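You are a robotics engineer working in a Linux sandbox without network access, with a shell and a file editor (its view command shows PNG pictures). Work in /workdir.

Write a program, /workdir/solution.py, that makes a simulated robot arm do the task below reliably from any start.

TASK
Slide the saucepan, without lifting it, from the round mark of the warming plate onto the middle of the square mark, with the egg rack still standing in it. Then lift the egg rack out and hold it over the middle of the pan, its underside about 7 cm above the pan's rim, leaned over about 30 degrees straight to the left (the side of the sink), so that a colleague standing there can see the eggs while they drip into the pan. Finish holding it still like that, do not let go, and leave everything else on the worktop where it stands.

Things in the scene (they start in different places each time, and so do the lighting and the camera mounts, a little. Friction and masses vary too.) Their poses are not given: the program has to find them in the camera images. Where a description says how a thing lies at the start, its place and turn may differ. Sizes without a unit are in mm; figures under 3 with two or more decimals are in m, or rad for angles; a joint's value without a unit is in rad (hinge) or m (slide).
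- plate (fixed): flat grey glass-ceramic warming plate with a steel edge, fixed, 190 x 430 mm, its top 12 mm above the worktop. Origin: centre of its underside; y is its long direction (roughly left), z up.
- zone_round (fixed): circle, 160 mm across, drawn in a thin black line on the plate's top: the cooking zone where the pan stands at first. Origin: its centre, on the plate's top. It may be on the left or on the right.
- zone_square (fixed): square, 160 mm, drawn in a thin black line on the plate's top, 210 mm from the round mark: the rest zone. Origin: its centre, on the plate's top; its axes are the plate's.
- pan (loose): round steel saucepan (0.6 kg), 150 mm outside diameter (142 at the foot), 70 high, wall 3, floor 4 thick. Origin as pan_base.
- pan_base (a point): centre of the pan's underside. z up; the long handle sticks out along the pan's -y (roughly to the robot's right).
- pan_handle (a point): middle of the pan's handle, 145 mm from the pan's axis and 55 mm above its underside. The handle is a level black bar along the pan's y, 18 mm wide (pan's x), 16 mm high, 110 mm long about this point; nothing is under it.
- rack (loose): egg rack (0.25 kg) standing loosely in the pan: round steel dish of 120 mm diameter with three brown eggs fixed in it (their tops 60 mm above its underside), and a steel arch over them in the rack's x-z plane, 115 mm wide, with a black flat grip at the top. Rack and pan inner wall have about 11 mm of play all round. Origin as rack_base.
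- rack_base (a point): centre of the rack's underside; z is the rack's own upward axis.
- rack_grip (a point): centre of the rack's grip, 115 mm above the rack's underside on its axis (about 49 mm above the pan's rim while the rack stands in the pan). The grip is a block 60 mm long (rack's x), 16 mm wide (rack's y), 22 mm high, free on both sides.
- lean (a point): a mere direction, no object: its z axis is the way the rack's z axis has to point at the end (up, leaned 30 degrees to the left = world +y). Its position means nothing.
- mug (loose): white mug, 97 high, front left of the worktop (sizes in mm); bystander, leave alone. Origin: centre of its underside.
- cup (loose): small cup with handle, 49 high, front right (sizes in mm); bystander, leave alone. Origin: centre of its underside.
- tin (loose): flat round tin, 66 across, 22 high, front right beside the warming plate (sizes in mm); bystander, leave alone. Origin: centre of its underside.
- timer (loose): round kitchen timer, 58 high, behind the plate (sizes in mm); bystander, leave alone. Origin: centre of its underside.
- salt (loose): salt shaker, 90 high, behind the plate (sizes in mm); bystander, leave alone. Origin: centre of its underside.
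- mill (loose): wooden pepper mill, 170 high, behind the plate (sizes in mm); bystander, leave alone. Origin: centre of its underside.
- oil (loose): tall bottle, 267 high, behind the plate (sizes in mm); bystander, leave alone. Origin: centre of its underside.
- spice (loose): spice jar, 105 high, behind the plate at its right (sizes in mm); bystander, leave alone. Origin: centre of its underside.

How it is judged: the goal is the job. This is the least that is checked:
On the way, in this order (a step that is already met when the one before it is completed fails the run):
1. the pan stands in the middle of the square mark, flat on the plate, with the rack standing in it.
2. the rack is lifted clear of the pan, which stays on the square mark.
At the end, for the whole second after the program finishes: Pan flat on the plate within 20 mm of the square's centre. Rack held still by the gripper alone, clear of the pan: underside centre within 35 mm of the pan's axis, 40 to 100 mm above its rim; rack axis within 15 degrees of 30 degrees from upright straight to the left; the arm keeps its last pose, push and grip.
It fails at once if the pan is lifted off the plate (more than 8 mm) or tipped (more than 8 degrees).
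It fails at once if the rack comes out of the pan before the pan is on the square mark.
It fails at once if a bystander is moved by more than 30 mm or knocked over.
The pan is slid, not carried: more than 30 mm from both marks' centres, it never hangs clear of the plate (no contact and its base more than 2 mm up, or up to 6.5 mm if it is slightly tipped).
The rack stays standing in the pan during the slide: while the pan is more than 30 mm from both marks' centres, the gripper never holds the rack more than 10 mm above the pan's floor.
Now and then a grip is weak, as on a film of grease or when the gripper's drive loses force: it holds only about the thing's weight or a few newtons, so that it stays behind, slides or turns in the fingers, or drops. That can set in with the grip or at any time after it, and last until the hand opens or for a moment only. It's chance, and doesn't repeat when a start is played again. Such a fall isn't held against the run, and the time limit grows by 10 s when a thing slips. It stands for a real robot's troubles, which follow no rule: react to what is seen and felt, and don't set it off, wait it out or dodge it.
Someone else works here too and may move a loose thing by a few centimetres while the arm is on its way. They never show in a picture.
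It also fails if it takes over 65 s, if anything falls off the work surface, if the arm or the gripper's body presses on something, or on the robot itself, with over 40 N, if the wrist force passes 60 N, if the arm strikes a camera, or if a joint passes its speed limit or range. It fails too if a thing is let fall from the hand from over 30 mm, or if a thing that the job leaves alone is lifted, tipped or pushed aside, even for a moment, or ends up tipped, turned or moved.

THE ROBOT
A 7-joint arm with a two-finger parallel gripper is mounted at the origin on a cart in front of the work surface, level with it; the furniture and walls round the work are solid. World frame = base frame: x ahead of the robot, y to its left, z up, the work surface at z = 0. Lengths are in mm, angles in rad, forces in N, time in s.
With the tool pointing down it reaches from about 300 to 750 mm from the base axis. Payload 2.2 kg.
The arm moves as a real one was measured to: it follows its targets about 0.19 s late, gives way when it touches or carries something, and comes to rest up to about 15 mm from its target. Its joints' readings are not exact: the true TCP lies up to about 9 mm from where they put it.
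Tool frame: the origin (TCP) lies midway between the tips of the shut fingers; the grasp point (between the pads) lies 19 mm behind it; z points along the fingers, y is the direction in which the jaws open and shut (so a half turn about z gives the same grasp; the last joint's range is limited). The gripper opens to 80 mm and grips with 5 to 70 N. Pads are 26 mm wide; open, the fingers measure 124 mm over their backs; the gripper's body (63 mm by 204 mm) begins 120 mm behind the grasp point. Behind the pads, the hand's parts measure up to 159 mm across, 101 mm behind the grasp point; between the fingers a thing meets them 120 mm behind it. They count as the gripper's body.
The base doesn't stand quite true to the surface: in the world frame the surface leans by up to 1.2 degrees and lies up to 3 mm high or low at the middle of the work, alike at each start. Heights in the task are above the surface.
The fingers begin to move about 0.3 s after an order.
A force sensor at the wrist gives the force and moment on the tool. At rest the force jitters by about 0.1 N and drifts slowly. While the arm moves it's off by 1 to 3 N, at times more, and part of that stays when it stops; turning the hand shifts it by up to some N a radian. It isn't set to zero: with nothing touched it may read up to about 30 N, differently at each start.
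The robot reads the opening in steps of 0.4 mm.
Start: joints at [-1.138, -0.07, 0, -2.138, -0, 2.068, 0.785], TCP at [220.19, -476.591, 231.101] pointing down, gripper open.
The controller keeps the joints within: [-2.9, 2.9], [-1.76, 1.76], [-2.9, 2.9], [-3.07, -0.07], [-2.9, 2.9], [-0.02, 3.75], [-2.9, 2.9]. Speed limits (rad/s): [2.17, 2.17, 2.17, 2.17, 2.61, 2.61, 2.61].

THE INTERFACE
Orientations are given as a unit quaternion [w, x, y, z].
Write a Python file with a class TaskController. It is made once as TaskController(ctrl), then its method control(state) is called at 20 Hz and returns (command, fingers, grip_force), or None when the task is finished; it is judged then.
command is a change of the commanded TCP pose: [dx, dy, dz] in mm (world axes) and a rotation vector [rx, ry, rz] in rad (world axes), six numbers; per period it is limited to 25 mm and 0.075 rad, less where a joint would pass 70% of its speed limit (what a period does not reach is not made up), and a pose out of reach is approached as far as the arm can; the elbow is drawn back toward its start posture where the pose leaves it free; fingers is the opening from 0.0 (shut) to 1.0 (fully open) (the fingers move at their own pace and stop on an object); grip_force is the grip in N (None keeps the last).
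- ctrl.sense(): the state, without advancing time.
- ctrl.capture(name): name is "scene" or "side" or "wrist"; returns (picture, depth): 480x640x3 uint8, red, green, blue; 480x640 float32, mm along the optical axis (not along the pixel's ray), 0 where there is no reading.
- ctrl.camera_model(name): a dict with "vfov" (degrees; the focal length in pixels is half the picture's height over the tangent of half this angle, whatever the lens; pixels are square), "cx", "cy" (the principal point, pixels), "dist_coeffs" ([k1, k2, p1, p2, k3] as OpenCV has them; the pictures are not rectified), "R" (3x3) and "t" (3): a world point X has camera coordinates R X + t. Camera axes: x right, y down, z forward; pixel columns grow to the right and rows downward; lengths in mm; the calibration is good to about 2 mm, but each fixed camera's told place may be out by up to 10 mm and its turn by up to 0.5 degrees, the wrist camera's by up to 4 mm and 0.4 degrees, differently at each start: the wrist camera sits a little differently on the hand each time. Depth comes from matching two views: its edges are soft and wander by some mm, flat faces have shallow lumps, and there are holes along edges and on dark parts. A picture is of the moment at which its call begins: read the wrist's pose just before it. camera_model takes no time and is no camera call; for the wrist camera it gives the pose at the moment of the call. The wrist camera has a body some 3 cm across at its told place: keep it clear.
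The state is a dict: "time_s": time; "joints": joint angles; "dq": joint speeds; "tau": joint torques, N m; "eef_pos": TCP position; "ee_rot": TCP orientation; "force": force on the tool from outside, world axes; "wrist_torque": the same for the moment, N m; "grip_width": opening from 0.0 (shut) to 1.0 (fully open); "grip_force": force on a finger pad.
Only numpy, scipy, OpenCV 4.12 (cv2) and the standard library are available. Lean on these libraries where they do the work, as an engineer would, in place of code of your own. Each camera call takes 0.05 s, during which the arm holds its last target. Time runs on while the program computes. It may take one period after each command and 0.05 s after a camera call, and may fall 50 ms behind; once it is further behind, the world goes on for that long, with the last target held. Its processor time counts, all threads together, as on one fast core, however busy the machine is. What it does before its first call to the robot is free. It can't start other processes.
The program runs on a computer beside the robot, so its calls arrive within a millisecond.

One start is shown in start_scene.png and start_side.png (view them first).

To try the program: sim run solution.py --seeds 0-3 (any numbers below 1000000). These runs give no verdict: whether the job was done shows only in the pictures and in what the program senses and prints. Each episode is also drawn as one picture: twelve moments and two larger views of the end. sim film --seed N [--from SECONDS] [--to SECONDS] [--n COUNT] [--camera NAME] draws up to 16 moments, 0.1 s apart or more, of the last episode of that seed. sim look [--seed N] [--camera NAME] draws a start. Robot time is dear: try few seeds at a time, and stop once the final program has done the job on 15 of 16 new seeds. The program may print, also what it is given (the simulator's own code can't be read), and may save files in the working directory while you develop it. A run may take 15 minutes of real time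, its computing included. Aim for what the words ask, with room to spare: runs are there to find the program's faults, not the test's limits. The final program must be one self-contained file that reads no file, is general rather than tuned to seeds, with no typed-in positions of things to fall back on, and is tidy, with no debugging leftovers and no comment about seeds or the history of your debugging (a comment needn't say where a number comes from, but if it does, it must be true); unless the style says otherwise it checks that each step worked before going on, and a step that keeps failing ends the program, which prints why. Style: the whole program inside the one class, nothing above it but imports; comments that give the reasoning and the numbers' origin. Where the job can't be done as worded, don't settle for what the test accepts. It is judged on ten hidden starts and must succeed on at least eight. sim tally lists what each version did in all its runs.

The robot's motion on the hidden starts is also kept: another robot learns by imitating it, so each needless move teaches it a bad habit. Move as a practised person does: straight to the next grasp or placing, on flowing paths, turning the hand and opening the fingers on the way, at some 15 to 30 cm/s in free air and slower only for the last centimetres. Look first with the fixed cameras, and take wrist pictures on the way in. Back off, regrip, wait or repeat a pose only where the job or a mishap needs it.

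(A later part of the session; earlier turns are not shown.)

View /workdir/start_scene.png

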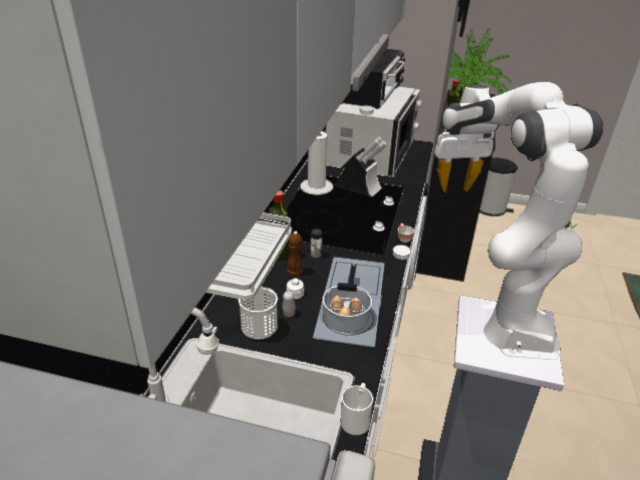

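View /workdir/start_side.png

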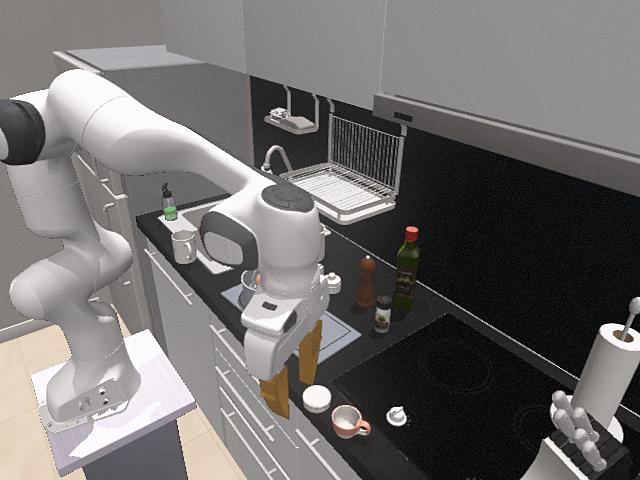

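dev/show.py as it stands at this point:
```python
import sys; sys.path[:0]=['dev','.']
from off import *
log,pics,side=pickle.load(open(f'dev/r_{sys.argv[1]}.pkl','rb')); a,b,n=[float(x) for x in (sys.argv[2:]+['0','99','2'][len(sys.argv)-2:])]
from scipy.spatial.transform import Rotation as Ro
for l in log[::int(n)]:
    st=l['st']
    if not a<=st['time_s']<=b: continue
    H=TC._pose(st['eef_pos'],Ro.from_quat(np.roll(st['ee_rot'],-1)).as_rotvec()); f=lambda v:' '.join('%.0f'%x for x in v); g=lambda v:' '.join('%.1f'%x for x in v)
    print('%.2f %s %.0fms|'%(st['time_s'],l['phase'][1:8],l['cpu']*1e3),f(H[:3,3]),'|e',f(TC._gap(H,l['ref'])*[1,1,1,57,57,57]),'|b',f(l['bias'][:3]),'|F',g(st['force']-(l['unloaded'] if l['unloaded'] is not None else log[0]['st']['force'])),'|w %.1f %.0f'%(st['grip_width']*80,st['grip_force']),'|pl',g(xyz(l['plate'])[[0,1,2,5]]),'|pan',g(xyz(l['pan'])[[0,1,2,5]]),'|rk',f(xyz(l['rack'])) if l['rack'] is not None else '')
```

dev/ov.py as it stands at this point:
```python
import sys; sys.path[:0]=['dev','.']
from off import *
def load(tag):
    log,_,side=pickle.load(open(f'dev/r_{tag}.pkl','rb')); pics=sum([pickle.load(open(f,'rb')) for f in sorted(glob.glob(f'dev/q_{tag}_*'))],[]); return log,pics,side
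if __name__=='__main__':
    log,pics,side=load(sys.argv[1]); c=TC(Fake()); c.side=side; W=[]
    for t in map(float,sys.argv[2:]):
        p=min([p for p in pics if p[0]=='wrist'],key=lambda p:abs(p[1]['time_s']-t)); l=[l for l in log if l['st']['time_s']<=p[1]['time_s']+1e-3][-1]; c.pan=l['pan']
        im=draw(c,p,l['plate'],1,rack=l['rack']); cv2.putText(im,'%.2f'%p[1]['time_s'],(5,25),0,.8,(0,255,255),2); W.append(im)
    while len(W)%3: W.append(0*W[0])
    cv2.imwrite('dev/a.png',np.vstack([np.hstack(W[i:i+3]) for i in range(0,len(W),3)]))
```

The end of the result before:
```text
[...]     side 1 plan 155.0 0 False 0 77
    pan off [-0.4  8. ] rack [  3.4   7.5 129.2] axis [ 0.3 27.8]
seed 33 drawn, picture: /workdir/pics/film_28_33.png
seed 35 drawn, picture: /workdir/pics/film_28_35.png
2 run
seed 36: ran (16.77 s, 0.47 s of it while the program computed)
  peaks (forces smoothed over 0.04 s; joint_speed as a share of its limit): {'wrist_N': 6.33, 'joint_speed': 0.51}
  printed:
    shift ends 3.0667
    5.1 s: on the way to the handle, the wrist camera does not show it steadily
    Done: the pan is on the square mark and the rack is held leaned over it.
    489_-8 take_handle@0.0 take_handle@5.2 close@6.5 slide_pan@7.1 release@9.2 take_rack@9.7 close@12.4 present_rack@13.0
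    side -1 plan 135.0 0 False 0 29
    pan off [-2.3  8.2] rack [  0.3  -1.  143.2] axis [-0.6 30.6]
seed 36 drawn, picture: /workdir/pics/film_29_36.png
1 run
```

```bash
cd /workdir; python3 dev/show.py 527_-68 8.6 14.5 2 | cut -c1-175; echo; python3 dev/show.py 472_54 10 15 3| cut -c1-175; echo;  python3 dev/show.py 489_-8 2 6.6 3| cut -c1-175; python3 dev/ov.py 472_54 10.3 10.5 10.7 10.9 11.3 11.8 12.3 13.2 13.8
```

View /workdir/dev/a.png

View /workdir/pics/film_28_35.png

```text
8.65 close 2ms| 533 41 116 |e -4 1 -1 -0 0 -1 |b 10 -1 2 |F 0.3 -0.5 0.0 |w 21.6 0 |pl 536.6 -71.3 18.6 0.5 |pan 2.0 112.5 -0.3 0.6 |rk -5 112 4 0 -0 -4
8.75 present 114ms| 533 42 116 |e -3 0 2 -0 0 -1 |b 9 -1 2 |F 0.3 -0.3 -0.3 |w 13.3 45 |pl 536.7 -70.5 18.4 0.4 |pan 2.0 112.5 -0.3 0.6 |rk -5 112 4 -1 -0 -2
8.95 present 54ms| 533 42 116 |e -1 -0 19 0 0 -0 |b 8 -1 2 |F -0.1 -0.3 0.1 |w 12.9 45 |pl 536.8 -70.7 18.4 0.4 |pan 2.0 112.5 -0.3 0.6 |rk -5 112 4 -1 -0 -2
9.10 present 57ms| 534 42 117 |e 2 0 43 0 0 0 |b 6 -1 2 |F -0.2 -0.2 -3.6 |w 12.9 45 |pl 537.0 -70.8 18.5 0.4 |pan 2.0 112.5 -0.3 0.6 |rk -4 112 5 -1 0 -2
9.25 release 75ms| 538 41 125 |e 0 0 0 0 0 0 |b 4 -1 3 |F 0.3 0.3 -1.0 |w 16.0 45 |pl 537.5 -70.5 18.6 0.2 |pan 2.0 112.5 -0.3 0.6 |rk -2 111 4 -0 0 -1
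9.40 release 1ms| 544 40 152 |e -6 1 -26 0 0 0 |b 4 -1 3 |F 0.3 -0.7 1.9 |w 18.8 0 |pl 537.5 -70.5 18.6 0.2 |pan 2.0 112.5 -0.3 0.6 |rk -2 111 4 -0 0 -1
9.50 release 3ms| 546 40 158 |e -8 1 -32 0 1 0 |b 4 -1 3 |F 0.8 -0.5 2.5 |w 18.8 0 |pl 537.5 -70.5 18.6 0.2 |pan 2.0 112.5 -0.3 0.6 |rk -2 111 4 -0 0 -1
9.60 release 3ms| 542 40 145 |e -4 1 -20 0 0 0 |b 4 -1 3 |F 0.1 -0.5 -0.4 |w 18.8 0 |pl 537.5 -70.5 18.6 0.2 |pan 2.0 112.5 -0.3 0.6 |rk -2 111 4 -0 0 -1
9.70  2ms| 538 40 133 |e 0 1 -7 0 -1 0 |b 4 -0 2 |F -0.6 -0.3 -0.5 |w 25.1 0 |pl 537.5 -70.5 18.6 0.2 |pan 2.0 112.5 -0.3 0.6 |rk -2 111 4 -0 0 -1
9.85 take_ra 2ms| 537 40 125 |e -3 1 -7 0 -0 1 |b 5 -0 1 |F 0.2 -0.4 -0.3 |w 39.1 0 |pl 537.1 -71.0 18.6 0.4 |pan 2.1 112.3 -0.3 0.7 |rk -2 110 4 -0 0 -2
10.00 take_ra 3ms| 537 40 124 |e -5 0 -9 1 0 1 |b 5 0 1 |F 0.3 -0.1 0.6 |w 41.9 0 |pl 537.1 -71.1 18.5 0.3 |pan 1.6 112.7 -0.2 0.8 |rk -3 110 4 -0 0 -2
10.10 close 1ms| 536 40 122 |e -4 0 -7 1 0 1 |b 5 1 0 |F 0.1 -0.0 0.4 |w 41.9 0 |pl 537.1 -71.1 18.5 0.3 |pan 1.6 112.7 -0.2 0.8 |rk -3 110 4 -0 0 -2
10.20 close 1ms| 535 39 119 |e -2 1 -3 1 0 1 |b 4 1 -0 |F 0.2 -0.2 0.1 |w 41.9 0 |pl 537.1 -71.1 18.5 0.3 |pan 1.6 112.7 -0.2 0.8 |rk -3 110 4 -0 0 -2
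10.30 close 1ms| 534 39 116 |e -1 1 -1 1 0 1 |b 4 1 -1 |F 0.1 -0.3 0.1 |w 41.9 0 |pl 537.1 -71.1 18.5 0.3 |pan 1.6 112.7 -0.2 0.8 |rk -3 110 4 -0 0 -2
10.40 close 1ms| 533 38 115 |e -1 2 -0 1 0 1 |b 4 2 -1 |F 0.3 -0.0 -0.2 |w 39.8 0 |pl 537.1 -71.1 18.5 0.3 |pan 1.6 112.7 -0.2 0.8 |rk -3 110 4 -0 0 -2
10.50 close 3ms| 533 38 115 |e -1 2 0 1 0 0 |b 4 2 -1 |F -0.0 -0.0 0.0 |w 31.4 0 |pl 537.1 -71.1 18.5 0.3 |pan 1.6 112.7 -0.2 0.8 |rk -3 110 4 -0 0 -2
10.60 close 2ms| 533 38 115 |e -1 3 0 1 0 0 |b 4 2 -1 |F 0.0 0.1 -0.2 |w 21.6 0 |pl 537.1 -71.1 18.5 0.3 |pan 1.6 112.7 -0.2 0.8 |rk -3 110 4 -0 0 -2
10.70 present 116ms| 533 38 115 |e -0 2 4 1 0 -0 |b 3 2 -1 |F -0.1 0.1 -0.2 |w 13.3 45 |pl 536.7 -70.5 18.4 0.4 |pan 1.6 112.7 -0.2 0.8 |rk -2 108 4 -0 -0 -1
10.90 present 43ms| 533 38 115 |e 0 1 20 0 0 -0 |b 3 3 -0 |F -0.1 0.2 0.2 |w 13.6 28 |pl 536.8 -70.7 18.4 0.4 |pan 1.6 112.7 -0.2 0.8 |rk -2 108 4 -1 -0 -1
11.05 present 66ms| 533 38 115 |e 1 2 45 0 0 0 |b 3 4 1 |F -0.2 0.3 -2.6 |w 14.0 26 |pl 536.9 -70.8 18.5 0.4 |pan 1.6 112.7 -0.2 0.8 |rk -2 109 4 -1 -0 -1
11.20 release 61ms| 536 38 124 |e 0 0 0 0 0 0 |b 2 5 1 |F 0.1 -0.0 -3.2 |w 14.0 25 |pl 537.2 -70.7 18.6 0.4 |pan 1.6 112.7 -0.2 0.8 |rk -1 109 4 -1 -0 -1
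11.35 release 2ms| 539 39 147 |e -3 -1 -24 -0 0 -0 |b 2 5 1 |F -0.3 -0.3 1.0 |w 5.9 0 |pl 537.2 -70.7 18.6 0.4 |pan 1.6 112.7 -0.2 0.8 |rk -1 109 4 -1 -0 -1
11.45 release 3ms| 542 40 154 |e -6 -2 -30 -0 1 -0 |b 2 5 1 |F 1.0 0.3 2.9 |w 0.7 0 |pl 537.2 -70.7 18.6 0.4 |pan 1.6 112.7 -0.2 0.8 |rk -1 109 4 -1 -0 -1
11.55 release 3ms| 539 40 142 |e -3 -2 -19 -0 1 -0 |b 2 5 1 |F -1.9 1.3 16.6 |w 0.3 11 |pl 537.2 -70.7 18.6 0.4 |pan 1.6 112.7 -0.2 0.8 |rk -1 109 4 -1 -0 -1
11.65 release 2ms| 540 40 143 |e -4 -2 -19 -0 1 -0 |b 2 5 1 |F -1.7 1.6 9.9 |w 6.6 6 |pl 537.2 -70.7 18.6 0.4 |pan 1.6 112.7 -0.2 0.8 |rk -1 109 4 -1 -0 -1
11.75 release 3ms| 541 42 142 |e -5 -3 -18 -0 1 -0 |b 2 5 1 |F -0.4 2.3 8.7 |w 16.0 4 |pl 537.2 -70.7 18.6 0.4 |pan 1.6 112.7 -0.2 0.8 |rk -1 109 4 -1 -0 -1
11.85  2ms| 541 44 142 |e -5 -6 -18 -0 1 -0 |b 2 4 0 |F -1.0 3.3 9.3 |w 25.8 5 |pl 537.2 -70.7 18.6 0.4 |pan 1.6 112.7 -0.2 0.8 |rk -1 109 4 -1 -0 -1
12.00 take_ra 3ms| 541 46 142 |e -5 -11 -25 -0 2 -0 |b -1 0 -3 |F -0.4 2.9 8.7 |w 39.8 4 |pl 536.4 -70.8 18.3 0.4 |pan 2.0 110.5 -0.3 0.7 |rk 2 103 4 -0 -0 -1
12.15 take_ra 5ms| 541 44 141 |e -4 -14 -26 -0 2 -0 |b -3 -3 -7 |F 0.2 4.2 14.5 |w 41.9 7 |pl 536.3 -71.3 18.3 0.3 |pan 2.0 106.7 -0.3 0.3 |rk 2 99 4 -0 -0 -2
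12.25 close 3ms| 541 41 140 |e -4 -11 -25 -0 2 -0 |b -5 -4 -9 |F -0.8 4.6 16.7 |w 41.9 8 |pl 536.3 -71.3 18.3 0.3 |pan 2.0 106.7 -0.3 0.3 |rk 2 99 4 -0 -0 -2
12.35 close 3ms| 542 37 140 |e -5 -7 -25 -0 2 0 |b -6 -4 -12 |F -0.6 4.1 18.2 |w 41.9 9 |pl 536.3 -71.3 18.3 0.3 |pan 2.0 106.7 -0.3 0.3 |rk 2 99 4 -0 -0 -2
12.45 close 3ms| 542 34 139 |e -5 -4 -24 -0 2 0 |b -8 -5 -14 |F -1.0 4.2 19.4 |w 41.9 10 |pl 536.3 -71.3 18.3 0.3 |pan 2.0 106.7 -0.3 0.3 |rk 2 99 4 -0 -0 -2
12.55 close 5ms| 542 33 139 |e -5 -2 -24 -0 2 0 |b -9 -6 -17 |F -2.0 2.0 21.1 |w 39.8 11 |pl 536.3 -71.3 18.3 0.3 |pan 2.0 106.7 -0.3 0.3 |rk 2 99 4 -0 -0 -2
12.65 close 3ms| 542 29 139 |e -5 1 -24 -0 2 0 |b -9 -6 -17 |F 0.7 -0.4 0.3 |w 31.4 11 |pl 536.3 -71.3 18.3 0.3 |pan 2.0 106.7 -0.3 0.3 |rk 2 99 4 -0 -0 -2
12.75 close 2ms| 542 25 139 |e -5 6 -24 0 1 0 |b -9 -6 -17 |F 0.9 -1.9 1.0 |w 21.6 11 |pl 536.3 -71.3 18.3 0.3 |pan 2.0 106.7 -0.3 0.3 |rk 2 99 4 -0 -0 -2
12.85 close 3ms| 542 21 139 |e -5 10 -24 0 1 1 |b -9 -6 -17 |F 0.6 -4.1 0.9 |w 11.5 11 |pl 536.3 -71.3 18.3 0.3 |pan 2.0 106.7 -0.3 0.3 |rk 2 99 4 -0 -0 -2
12.95 close 3ms| 542 19 139 |e -5 12 -24 0 1 1 |b -9 -6 -17 |F 0.3 1.8 1.1 |w 2.8 22 |pl 536.3 -71.3 18.3 0.3 |pan 2.0 106.7 -0.3 0.3 |rk 2 99 4 -0 -0 -2
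13.05 close 3ms| 540 23 135 |e -4 8 -20 -0 1 0 |b -9 -6 -17 |F 2.8 0.6 -16.1 |w 0.3 1 |pl 536.3 -71.3 18.3 0.3 |pan 2.0 106.7 -0.3 0.3 |rk 2 99 4 -0 -0 -2
13.15 close 3ms| 534 25 122 |e 2 6 -6 -0 -1 0 |b -9 -6 -17 |F 2.7 2.0 -14.9 |w 0.3 3 |pl 536.3 -71.3 18.3 0.3 |pan 2.0 106.7 -0.3 0.3 |rk 2 99 4 -0 -0 -2
13.25 close 1ms| 530 26 111 |e 6 5 4 0 -2 0 |b -9 -6 -17 |F 2.8 1.5 -18.0 |w 0.3 2 |pl 536.3 -71.3 18.3 0.3 |pan 2.0 106.7 -0.3 0.3 |rk 2 99 4 -0 -0 -2
13.35 close 3ms| 528 26 105 |e 9 5 10 0 -2 0 |b -9 -6 -17 |F 2.5 0.4 -19.5 |w 0.3 1 |pl 536.3 -71.3 18.3 0.3 |pan 2.0 106.7 -0.3 0.3 |rk 2 99 4 -0 -0 -2
13.45 close 3ms| 527 26 103 |e 10 5 12 0 -3 0 |b -9 -6 -17 |F 2.5 1.1 -18.3 |w 0.3 2 |pl 536.3 -71.3 18.3 0.3 |pan 2.0 106.7 -0.3 0.3 |rk 2 99 4 -0 -0 -2
13.55 close 3ms| 527 26 103 |e 10 5 12 0 -3 0 |b -9 -6 -17 |F 2.2 1.1 -18.7 |w 0.3 1 |pl 536.3 -71.3 18.3 0.3 |pan 2.0 106.7 -0.3 0.3 |rk 2 99 4 -0 -0 -2
13.65 close 1ms| 527 26 103 |e 10 5 12 0 -3 0 |b -9 -6 -17 |F 2.3 1.1 -18.5 |w 0.3 1 |pl 536.3 -71.3 18.3 0.3 |pan 2.0 106.7 -0.3 0.3 |rk 2 99 4 -0 -0 -2
13.75 release 3ms| 527 25 103 |e 10 5 12 0 -3 0 |b -9 -6 -17 |F 2.2 1.0 -18.7 |w 0.3 1 |pl 536.3 -71.3 18.3 0.3 |pan 2.0 106.7 -0.3 0.3 |rk 2 99 4 -0 -0 -2
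13.85 release 3ms| 527 26 103 |e 10 5 12 0 -3 0 |b -9 -6 -17 |F 2.2 1.1 -18.6 |w 0.3 1 |pl 536.3 -71.3 18.3 0.3 |pan 2.0 106.7 -0.3 0.3 |rk 2 99 4 -0 -0 -2
13.95 release 6ms| 527 26 103 |e 10 5 12 0 -3 0 |b -9 -6 -17 |F 2.2 1.2 -18.7 |w 0.3 1 |pl 536.3 -71.3 18.3 0.3 |pan 2.0 106.7 -0.3 0.3 |rk 2 99 4 -0 -0 -2
14.05 release 3ms| 527 26 103 |e 10 5 12 0 -3 0 |b -9 -6 -17 |F 2.3 2.2 -17.5 |w 2.4 2 |pl 536.3 -71.3 18.3 0.3 |pan 2.0 106.7 -0.3 0.3 |rk 2 99 4 -0 -0 -2
14.15 release 1ms| 527 26 103 |e 10 5 12 0 -3 -0 |b -9 -6 -17 |F 1.9 1.2 -18.5 |w 11.2 1 |pl 536.3 -71.3 18.3 0.3 |pan 2.0 106.7 -0.3 0.3 |rk 2 99 4 -0 -0 -2
14.25 release 1ms| 527 26 103 |e 10 5 12 0 -3 -0 |b -9 -6 -17 |F 2.0 1.2 -18.4 |w 20.9 1 |pl 536.3 -71.3 18.3 0.3 |pan 2.0 106.7 -0.3 0.3 |rk 2 99 4 -0 -0 -2
14.35 take_ra 126ms| 527 26 103 |e 10 3 12 0 -3 -0 |b -6 -4 -14 |F 2.0 1.4 -18.4 |w 31.0 1 |pl 536.6 -71.6 18.3 0.4 |pan 4.0 102.8 -0.6 -2.4 |rk 2 99 4 -0 -0 -2
14.50 close 3ms| 527 26 103 |e 10 3 12 0 -3 -0 |b -4 -3 -11 |F 1.9 0.9 -19.4 |w 41.2 1 |pl 536.6 -71.6 18.3 0.4 |pan 4.0 102.8 -0.6 -2.4 |rk 2 99 4 -0 -0 -2

10.10 present 75ms| 462 200 224 |e 13 13 5 -9 0 -1 |b 7 6 4 |F -0.2 1.5 -1.8 |w 13.6 45 |pl 482.8 58.0 16.0 4.7 |pan 2.0 113.1 -0.1 -12.3 |rk -12 113 124 -2 -17 -4
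10.35 present 4ms| 471 214 227 |e 5 4 7 -4 -0 -0 |b 12 5 4 |F -0.2 0.7 -2.1 |w 13.6 45 |pl 483.9 58.4 16.6 4.6 |pan 1.8 113.3 -0.0 -12.2 |rk -8 115 128 -3 -22 -4
10.55 present 48ms| 480 222 226 |e -3 -3 9 -1 -0 0 |b 10 2 8 |F -0.3 2.1 -2.0 |w 16.0 45 |pl 484.8 58.8 17.0 4.6 |pan 1.5 113.3 -0.0 -11.7 |rk 4 120 129 -4 -26 -4
10.80 present 6ms| 484 222 233 |e -8 -4 2 -0 -0 0 |b 6 -1 11 |F 0.0 1.2 0.4 |w 16.0 45 |pl 485.1 58.9 17.1 4.6 |pan 0.5 112.9 -0.3 -11.5 |rk 4 120 129 -4 -26 -4
11.05 put_bac 45ms| 483 221 237 |e -0 -7 -8 5 -0 0 |b 6 -1 10 |F -0.1 1.8 -0.2 |w 16.0 45 |pl 485.3 58.7 17.1 4.6 |pan 0.5 112.9 -0.3 -11.5 |rk 4 120 129 -4 -26 -4
11.30 put_bac 2ms| 492 218 235 |e -12 -17 -17 11 -0 1 |b 4 -1 8 |F 0.9 3.1 -0.0 |w 16.0 45 |pl 485.3 58.7 17.1 4.6 |pan 0.5 112.9 -0.3 -11.5 |rk 4 120 129 -4 -26 -4
11.50 put_bac 47ms| 496 210 223 |e -18 -23 -20 12 -1 1 |b -2 -2 7 |F 0.7 0.5 -0.2 |w 16.0 45 |pl 485.3 58.7 17.1 4.6 |pan 0.5 112.9 -0.3 -11.5 |rk 4 120 129 -4 -26 -4
11.75 put_bac 6ms| 489 190 209 |e -14 -16 -29 10 -1 1 |b -7 -2 7 |F -0.7 0.9 -0.1 |w 16.0 45 |pl 485.3 58.7 17.1 4.6 |pan 0.5 112.9 -0.3 -11.5 |rk 4 120 129 -4 -26 -4
11.95 put_bac 44ms| 480 174 192 |e -3 -2 -48 3 -1 -0 |b -11 0 5 |F 0.2 -1.1 0.3 |w 16.0 45 |pl 485.3 58.7 17.1 4.6 |pan 0.5 112.9 -0.3 -11.5 |rk 4 120 129 -4 -26 -4
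12.20 put_bac 3ms| 468 165 154 |e 10 7 -34 -0 0 -0 |b -8 5 4 |F -0.6 -0.5 -0.4 |w 16.0 45 |pl 485.3 58.7 17.1 4.6 |pan 0.5 112.9 -0.3 -11.5 |rk 4 120 129 -4 -26 -4
12.40 release 53ms| 466 167 132 |e 0 0 0 0 0 0 |b -5 8 4 |F -3.6 -1.0 18.3 |w 16.0 45 |pl 485.3 58.7 17.1 4.6 |pan 0.5 112.9 -0.3 -11.5 |rk 4 120 129 -4 -26 -4
12.60 release 1ms| 472 171 134 |e -6 -4 -2 -0 1 -0 |b -5 8 4 |F -0.2 -0.7 5.5 |w 18.8 3 |pl 485.3 58.7 17.1 4.6 |pan 0.5 112.9 -0.3 -11.5 |rk 4 120 129 -4 -26 -4
12.75 release 3ms| 470 170 135 |e -4 -3 -3 -0 1 -0 |b -5 8 4 |F -0.7 -1.0 3.5 |w 18.8 2 |pl 485.3 58.7 17.1 4.6 |pan 0.5 112.9 -0.3 -11.5 |rk 4 120 129 -4 -26 -4
12.90 take_ra 107ms| 469 170 135 |e -3 -2 -1 -1 1 -0 |b -6 7 2 |F -0.3 -0.6 3.0 |w 29.6 1 |pl 478.9 60.5 13.1 4.9 |pan 0.2 112.4 0.0 -10.8 |rk 4 120 129 -4 -26 -4
13.15 take_ra 3ms| 467 171 135 |e 0 12 22 -7 2 0 |b -7 5 1 |F 0.0 -0.9 2.5 |w 41.9 1 |pl 478.8 60.8 13.2 4.9 |pan -0.1 111.9 -0.2 -10.6 |rk 4 120 129 -4 -26 -4
13.35 take_ra 93ms| 457 177 145 |e 12 26 45 -13 1 0 |b -4 5 2 |F -0.4 -0.2 -0.7 |w 41.9 0 |pl 479.7 60.1 14.0 5.0 |pan 0.2 112.4 -0.4 -10.8 |rk 4 120 129 -4 -26 -4
13.60 take_ra 5ms| 455 199 186 |e 16 17 27 -9 1 -0 |b 2 5 2 |F -0.4 1.7 0.2 |w 41.9 0 |pl 480.7 59.6 14.8 4.8 |pan 0.3 112.3 -0.1 -10.8 |rk 4 120 129 -4 -26 -4
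13.80 take_ra 103ms| 462 216 209 |e 11 7 17 -6 1 -0 |b 7 4 2 |F -0.3 2.1 0.5 |w 41.9 0 |pl 483.2 58.7 16.4 4.7 |pan -0.0 113.0 -0.0 -10.5 |rk 4 120 129 -4 -26 -4
14.00 close 1ms| 472 224 219 |e 2 -0 8 -2 -0 0 |b 9 3 2 |F -0.2 1.8 0.2 |w 41.9 0 |pl 483.2 58.7 16.4 4.7 |pan -0.0 113.0 -0.0 -10.5 |rk 4 120 129 -4 -26 -4
14.15 close 5ms| 478 227 221 |e -4 -4 6 -0 -0 0 |b 8 1 4 |F 0.7 1.7 -0.4 |w 41.9 0 |pl 483.2 58.7 16.4 4.7 |pan -0.0 113.0 -0.0 -10.5 |rk 4 120 129 -4 -26 -4
14.30 close 1ms| 481 227 221 |e -7 -3 6 0 -0 0 |b 5 -1 7 |F 0.4 1.5 -0.6 |w 39.8 0 |pl 483.2 58.7 16.4 4.7 |pan -0.0 113.0 -0.0 -10.5 |rk 4 120 129 -4 -26 -4
14.45 close 1ms| 481 225 222 |e -7 -2 6 0 -0 1 |b 5 -1 7 |F -0.3 -0.1 0.1 |w 26.5 0 |pl 483.2 58.7 16.4 4.7 |pan -0.0 113.0 -0.0 -10.5 |rk 4 120 129 -4 -26 -4
14.60 close 1ms| 481 225 222 |e -7 -2 5 0 -0 1 |b 5 -1 7 |F -0.4 0.1 0.2 |w 11.5 0 |pl 483.2 58.7 16.4 4.7 |pan -0.0 113.0 -0.0 -10.5 |rk 4 120 129 -4 -26 -4
14.75 close 2ms| 481 225 222 |e -7 -2 5 1 -0 1 |b 5 -1 7 |F -0.3 0.0 0.3 |w 0.7 0 |pl 483.2 58.7 16.4 4.7 |pan -0.0 113.0 -0.0 -10.5 |rk 4 120 129 -4 -26 -4
14.90 close 0ms| 482 225 222 |e -7 -2 5 1 -0 1 |b 5 -1 7 |F -0.1 0.1 0.1 |w 0.3 0 |pl 483.2 58.7 16.4 4.7 |pan -0.0 113.0 -0.0 -10.5 |rk 4 120 129 -4 -26 -4

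2.17 take_ha 34ms| 411 -203 191 |e 53 56 -2 1 0 -3 |b 9 -3 -1 |F -0.4 -1.0 0.1 |w 79.9 0 |pl 498.0 -29.3 8.2 -4.8 |pan 27.6 86.8 -0.1 -1.8 |rk 
2.42 take_ha 2ms| 456 -155 190 |e 42 51 -12 -0 0 -2 |b 11 -4 -0 |F -0.0 0.4 -0.4 |w 64.5 0 |pl 498.3 -29.2 8.8 -4.8 |pan 27.5 86.7 -0.2 -1.6 |rk 
2.62 take_ha 32ms| 487 -117 183 |e 30 40 -46 -1 0 -2 |b 11 -5 -1 |F -0.7 -0.3 0.3 |w 45.0 0 |pl 498.9 -28.4 10.4 -4.8 |pan 28.2 86.7 -0.3 -1.8 |rk 
2.87 take_ha 2ms| 516 -84 149 |e 3 7 -54 -0 0 -0 |b 10 -4 -2 |F -0.5 1.6 0.2 |w 41.9 0 |pl 499.2 -27.8 10.7 -4.7 |pan 29.2 86.3 0.0 -1.8 |rk 
3.07 take_ha 29ms| 522 -79 108 |e -8 6 -42 -0 -1 -1 |b 8 -3 -2 |F -0.1 0.5 -1.0 |w 41.9 0 |pl 499.7 -25.7 10.9 -4.5 |pan 3.7 108.4 -0.0 -7.4 |rk 
3.32 take_ha 3ms| 520 -77 66 |e -22 17 -18 -1 -1 -2 |b 5 -1 -1 |F 0.1 -0.1 -0.8 |w 41.9 0 |pl 499.9 -24.7 10.9 -4.5 |pan 2.8 108.1 -0.1 -7.2 |rk 
3.52 take_ha 24ms| 510 -64 48 |e -26 14 -1 -1 -0 -3 |b 1 0 2 |F 0.2 -0.7 0.4 |w 41.9 0 |pl 499.7 -23.2 11.2 -4.5 |pan 1.7 109.1 -0.3 -14.1 |rk 
3.77 take_ha 2ms| 491 -49 41 |e -19 4 6 0 -0 -5 |b -2 -2 7 |F -0.7 -0.1 -0.3 |w 41.9 0 |pl 499.5 -23.0 11.5 -4.4 |pan 0.9 111.0 -0.2 -20.6 |rk 
3.97 take_ha 28ms| 478 -48 46 |e -16 8 1 1 -0 -6 |b -4 -2 9 |F -0.1 -0.1 0.6 |w 41.9 0 |pl 499.8 -22.7 11.7 -4.4 |pan -2.1 112.6 -0.1 -28.0 |rk 
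4.22 take_ha 2ms| 462 -44 50 |e -11 11 -4 1 -0 -5 |b -3 0 7 |F -0.4 -0.3 0.4 |w 41.9 0 |pl 499.9 -22.6 11.7 -4.4 |pan -3.3 112.9 -0.2 -30.5 |rk 
4.42 take_ha 26ms| 452 -38 50 |e -10 11 -4 1 -0 -5 |b -2 3 5 |F -0.5 -0.7 0.9 |w 41.9 1 |pl 499.9 -21.9 11.8 -4.4 |pan -4.7 114.5 -0.0 -36.7 |rk 
4.67 take_ha 2ms| 441 -30 49 |e -10 10 -2 0 0 -4 |b -1 4 3 |F 0.1 -0.7 0.5 |w 41.9 1 |pl 499.8 -21.7 11.9 -4.3 |pan -5.1 115.5 -0.2 -39.8 |rk 
4.87 take_ha 27ms| 435 -20 47 |e -12 8 -1 -0 0 -6 |b -1 5 2 |F -1.3 -0.4 0.4 |w 41.9 0 |pl 499.8 -21.5 12.0 -4.3 |pan -5.8 118.2 -0.2 -46.2 |rk 
5.12  1ms| 431 -13 49 |e -14 7 -2 -1 0 -7 |b -4 3 1 |F -0.9 -0.1 0.0 |w 41.9 0 |pl 499.7 -21.6 12.0 -4.3 |pan -6.1 119.3 -0.1 -48.3 |rk 
5.41 take_ha 24ms| 427 -12 51 |e -10 5 16 -1 0 -5 |b -9 6 -1 |F -0.4 -0.2 0.0 |w 41.9 0 |pl 499.5 -21.3 11.8 -4.3 |pan -6.5 119.8 -0.2 -49.7 |rk 
5.66 take_ha 2ms| 424 -9 59 |e -13 9 45 -1 1 -8 |b -15 8 -1 |F -0.8 0.2 -0.7 |w 41.9 0 |pl 499.4 -21.2 11.8 -4.3 |pan -6.0 119.8 -0.2 -50.0 |rk 
5.86 take_ha 28ms| 415 -3 84 |e -24 23 7 -1 -0 -11 |b -16 8 1 |F -0.1 -0.5 0.2 |w 41.9 0 |pl 498.9 -22.2 11.9 -4.2 |pan -5.9 119.9 -0.1 -50.2 |rk 
6.11 take_ha 2ms| 404 27 101 |e -13 -6 -39 -0 1 -5 |b -20 3 1 |F -0.3 1.3 1.6 |w 41.9 0 |pl 497.7 -22.7 12.1 -4.3 |pan -5.8 120.6 -0.1 -50.4 |rk 
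6.31 take_ha 24ms| 384 21 78 |e 6 0 -31 3 -0 -4 |b -18 1 -0 |F -1.6 2.1 -0.3 |w 41.9 0 |pl 498.3 -21.3 12.1 -4.4 |pan -6.7 120.3 -0.2 -50.3 |rk 
6.51 close 1ms| 379 7 60 |e 11 15 -13 4 -1 -3 |b -14 5 -2 |F -1.7 0.1 0.1 |w 41.9 0 |pl 498.3 -21.3 12.1 -4.4 |pan -6.7 120.3 -0.2 -50.3 |rk
```

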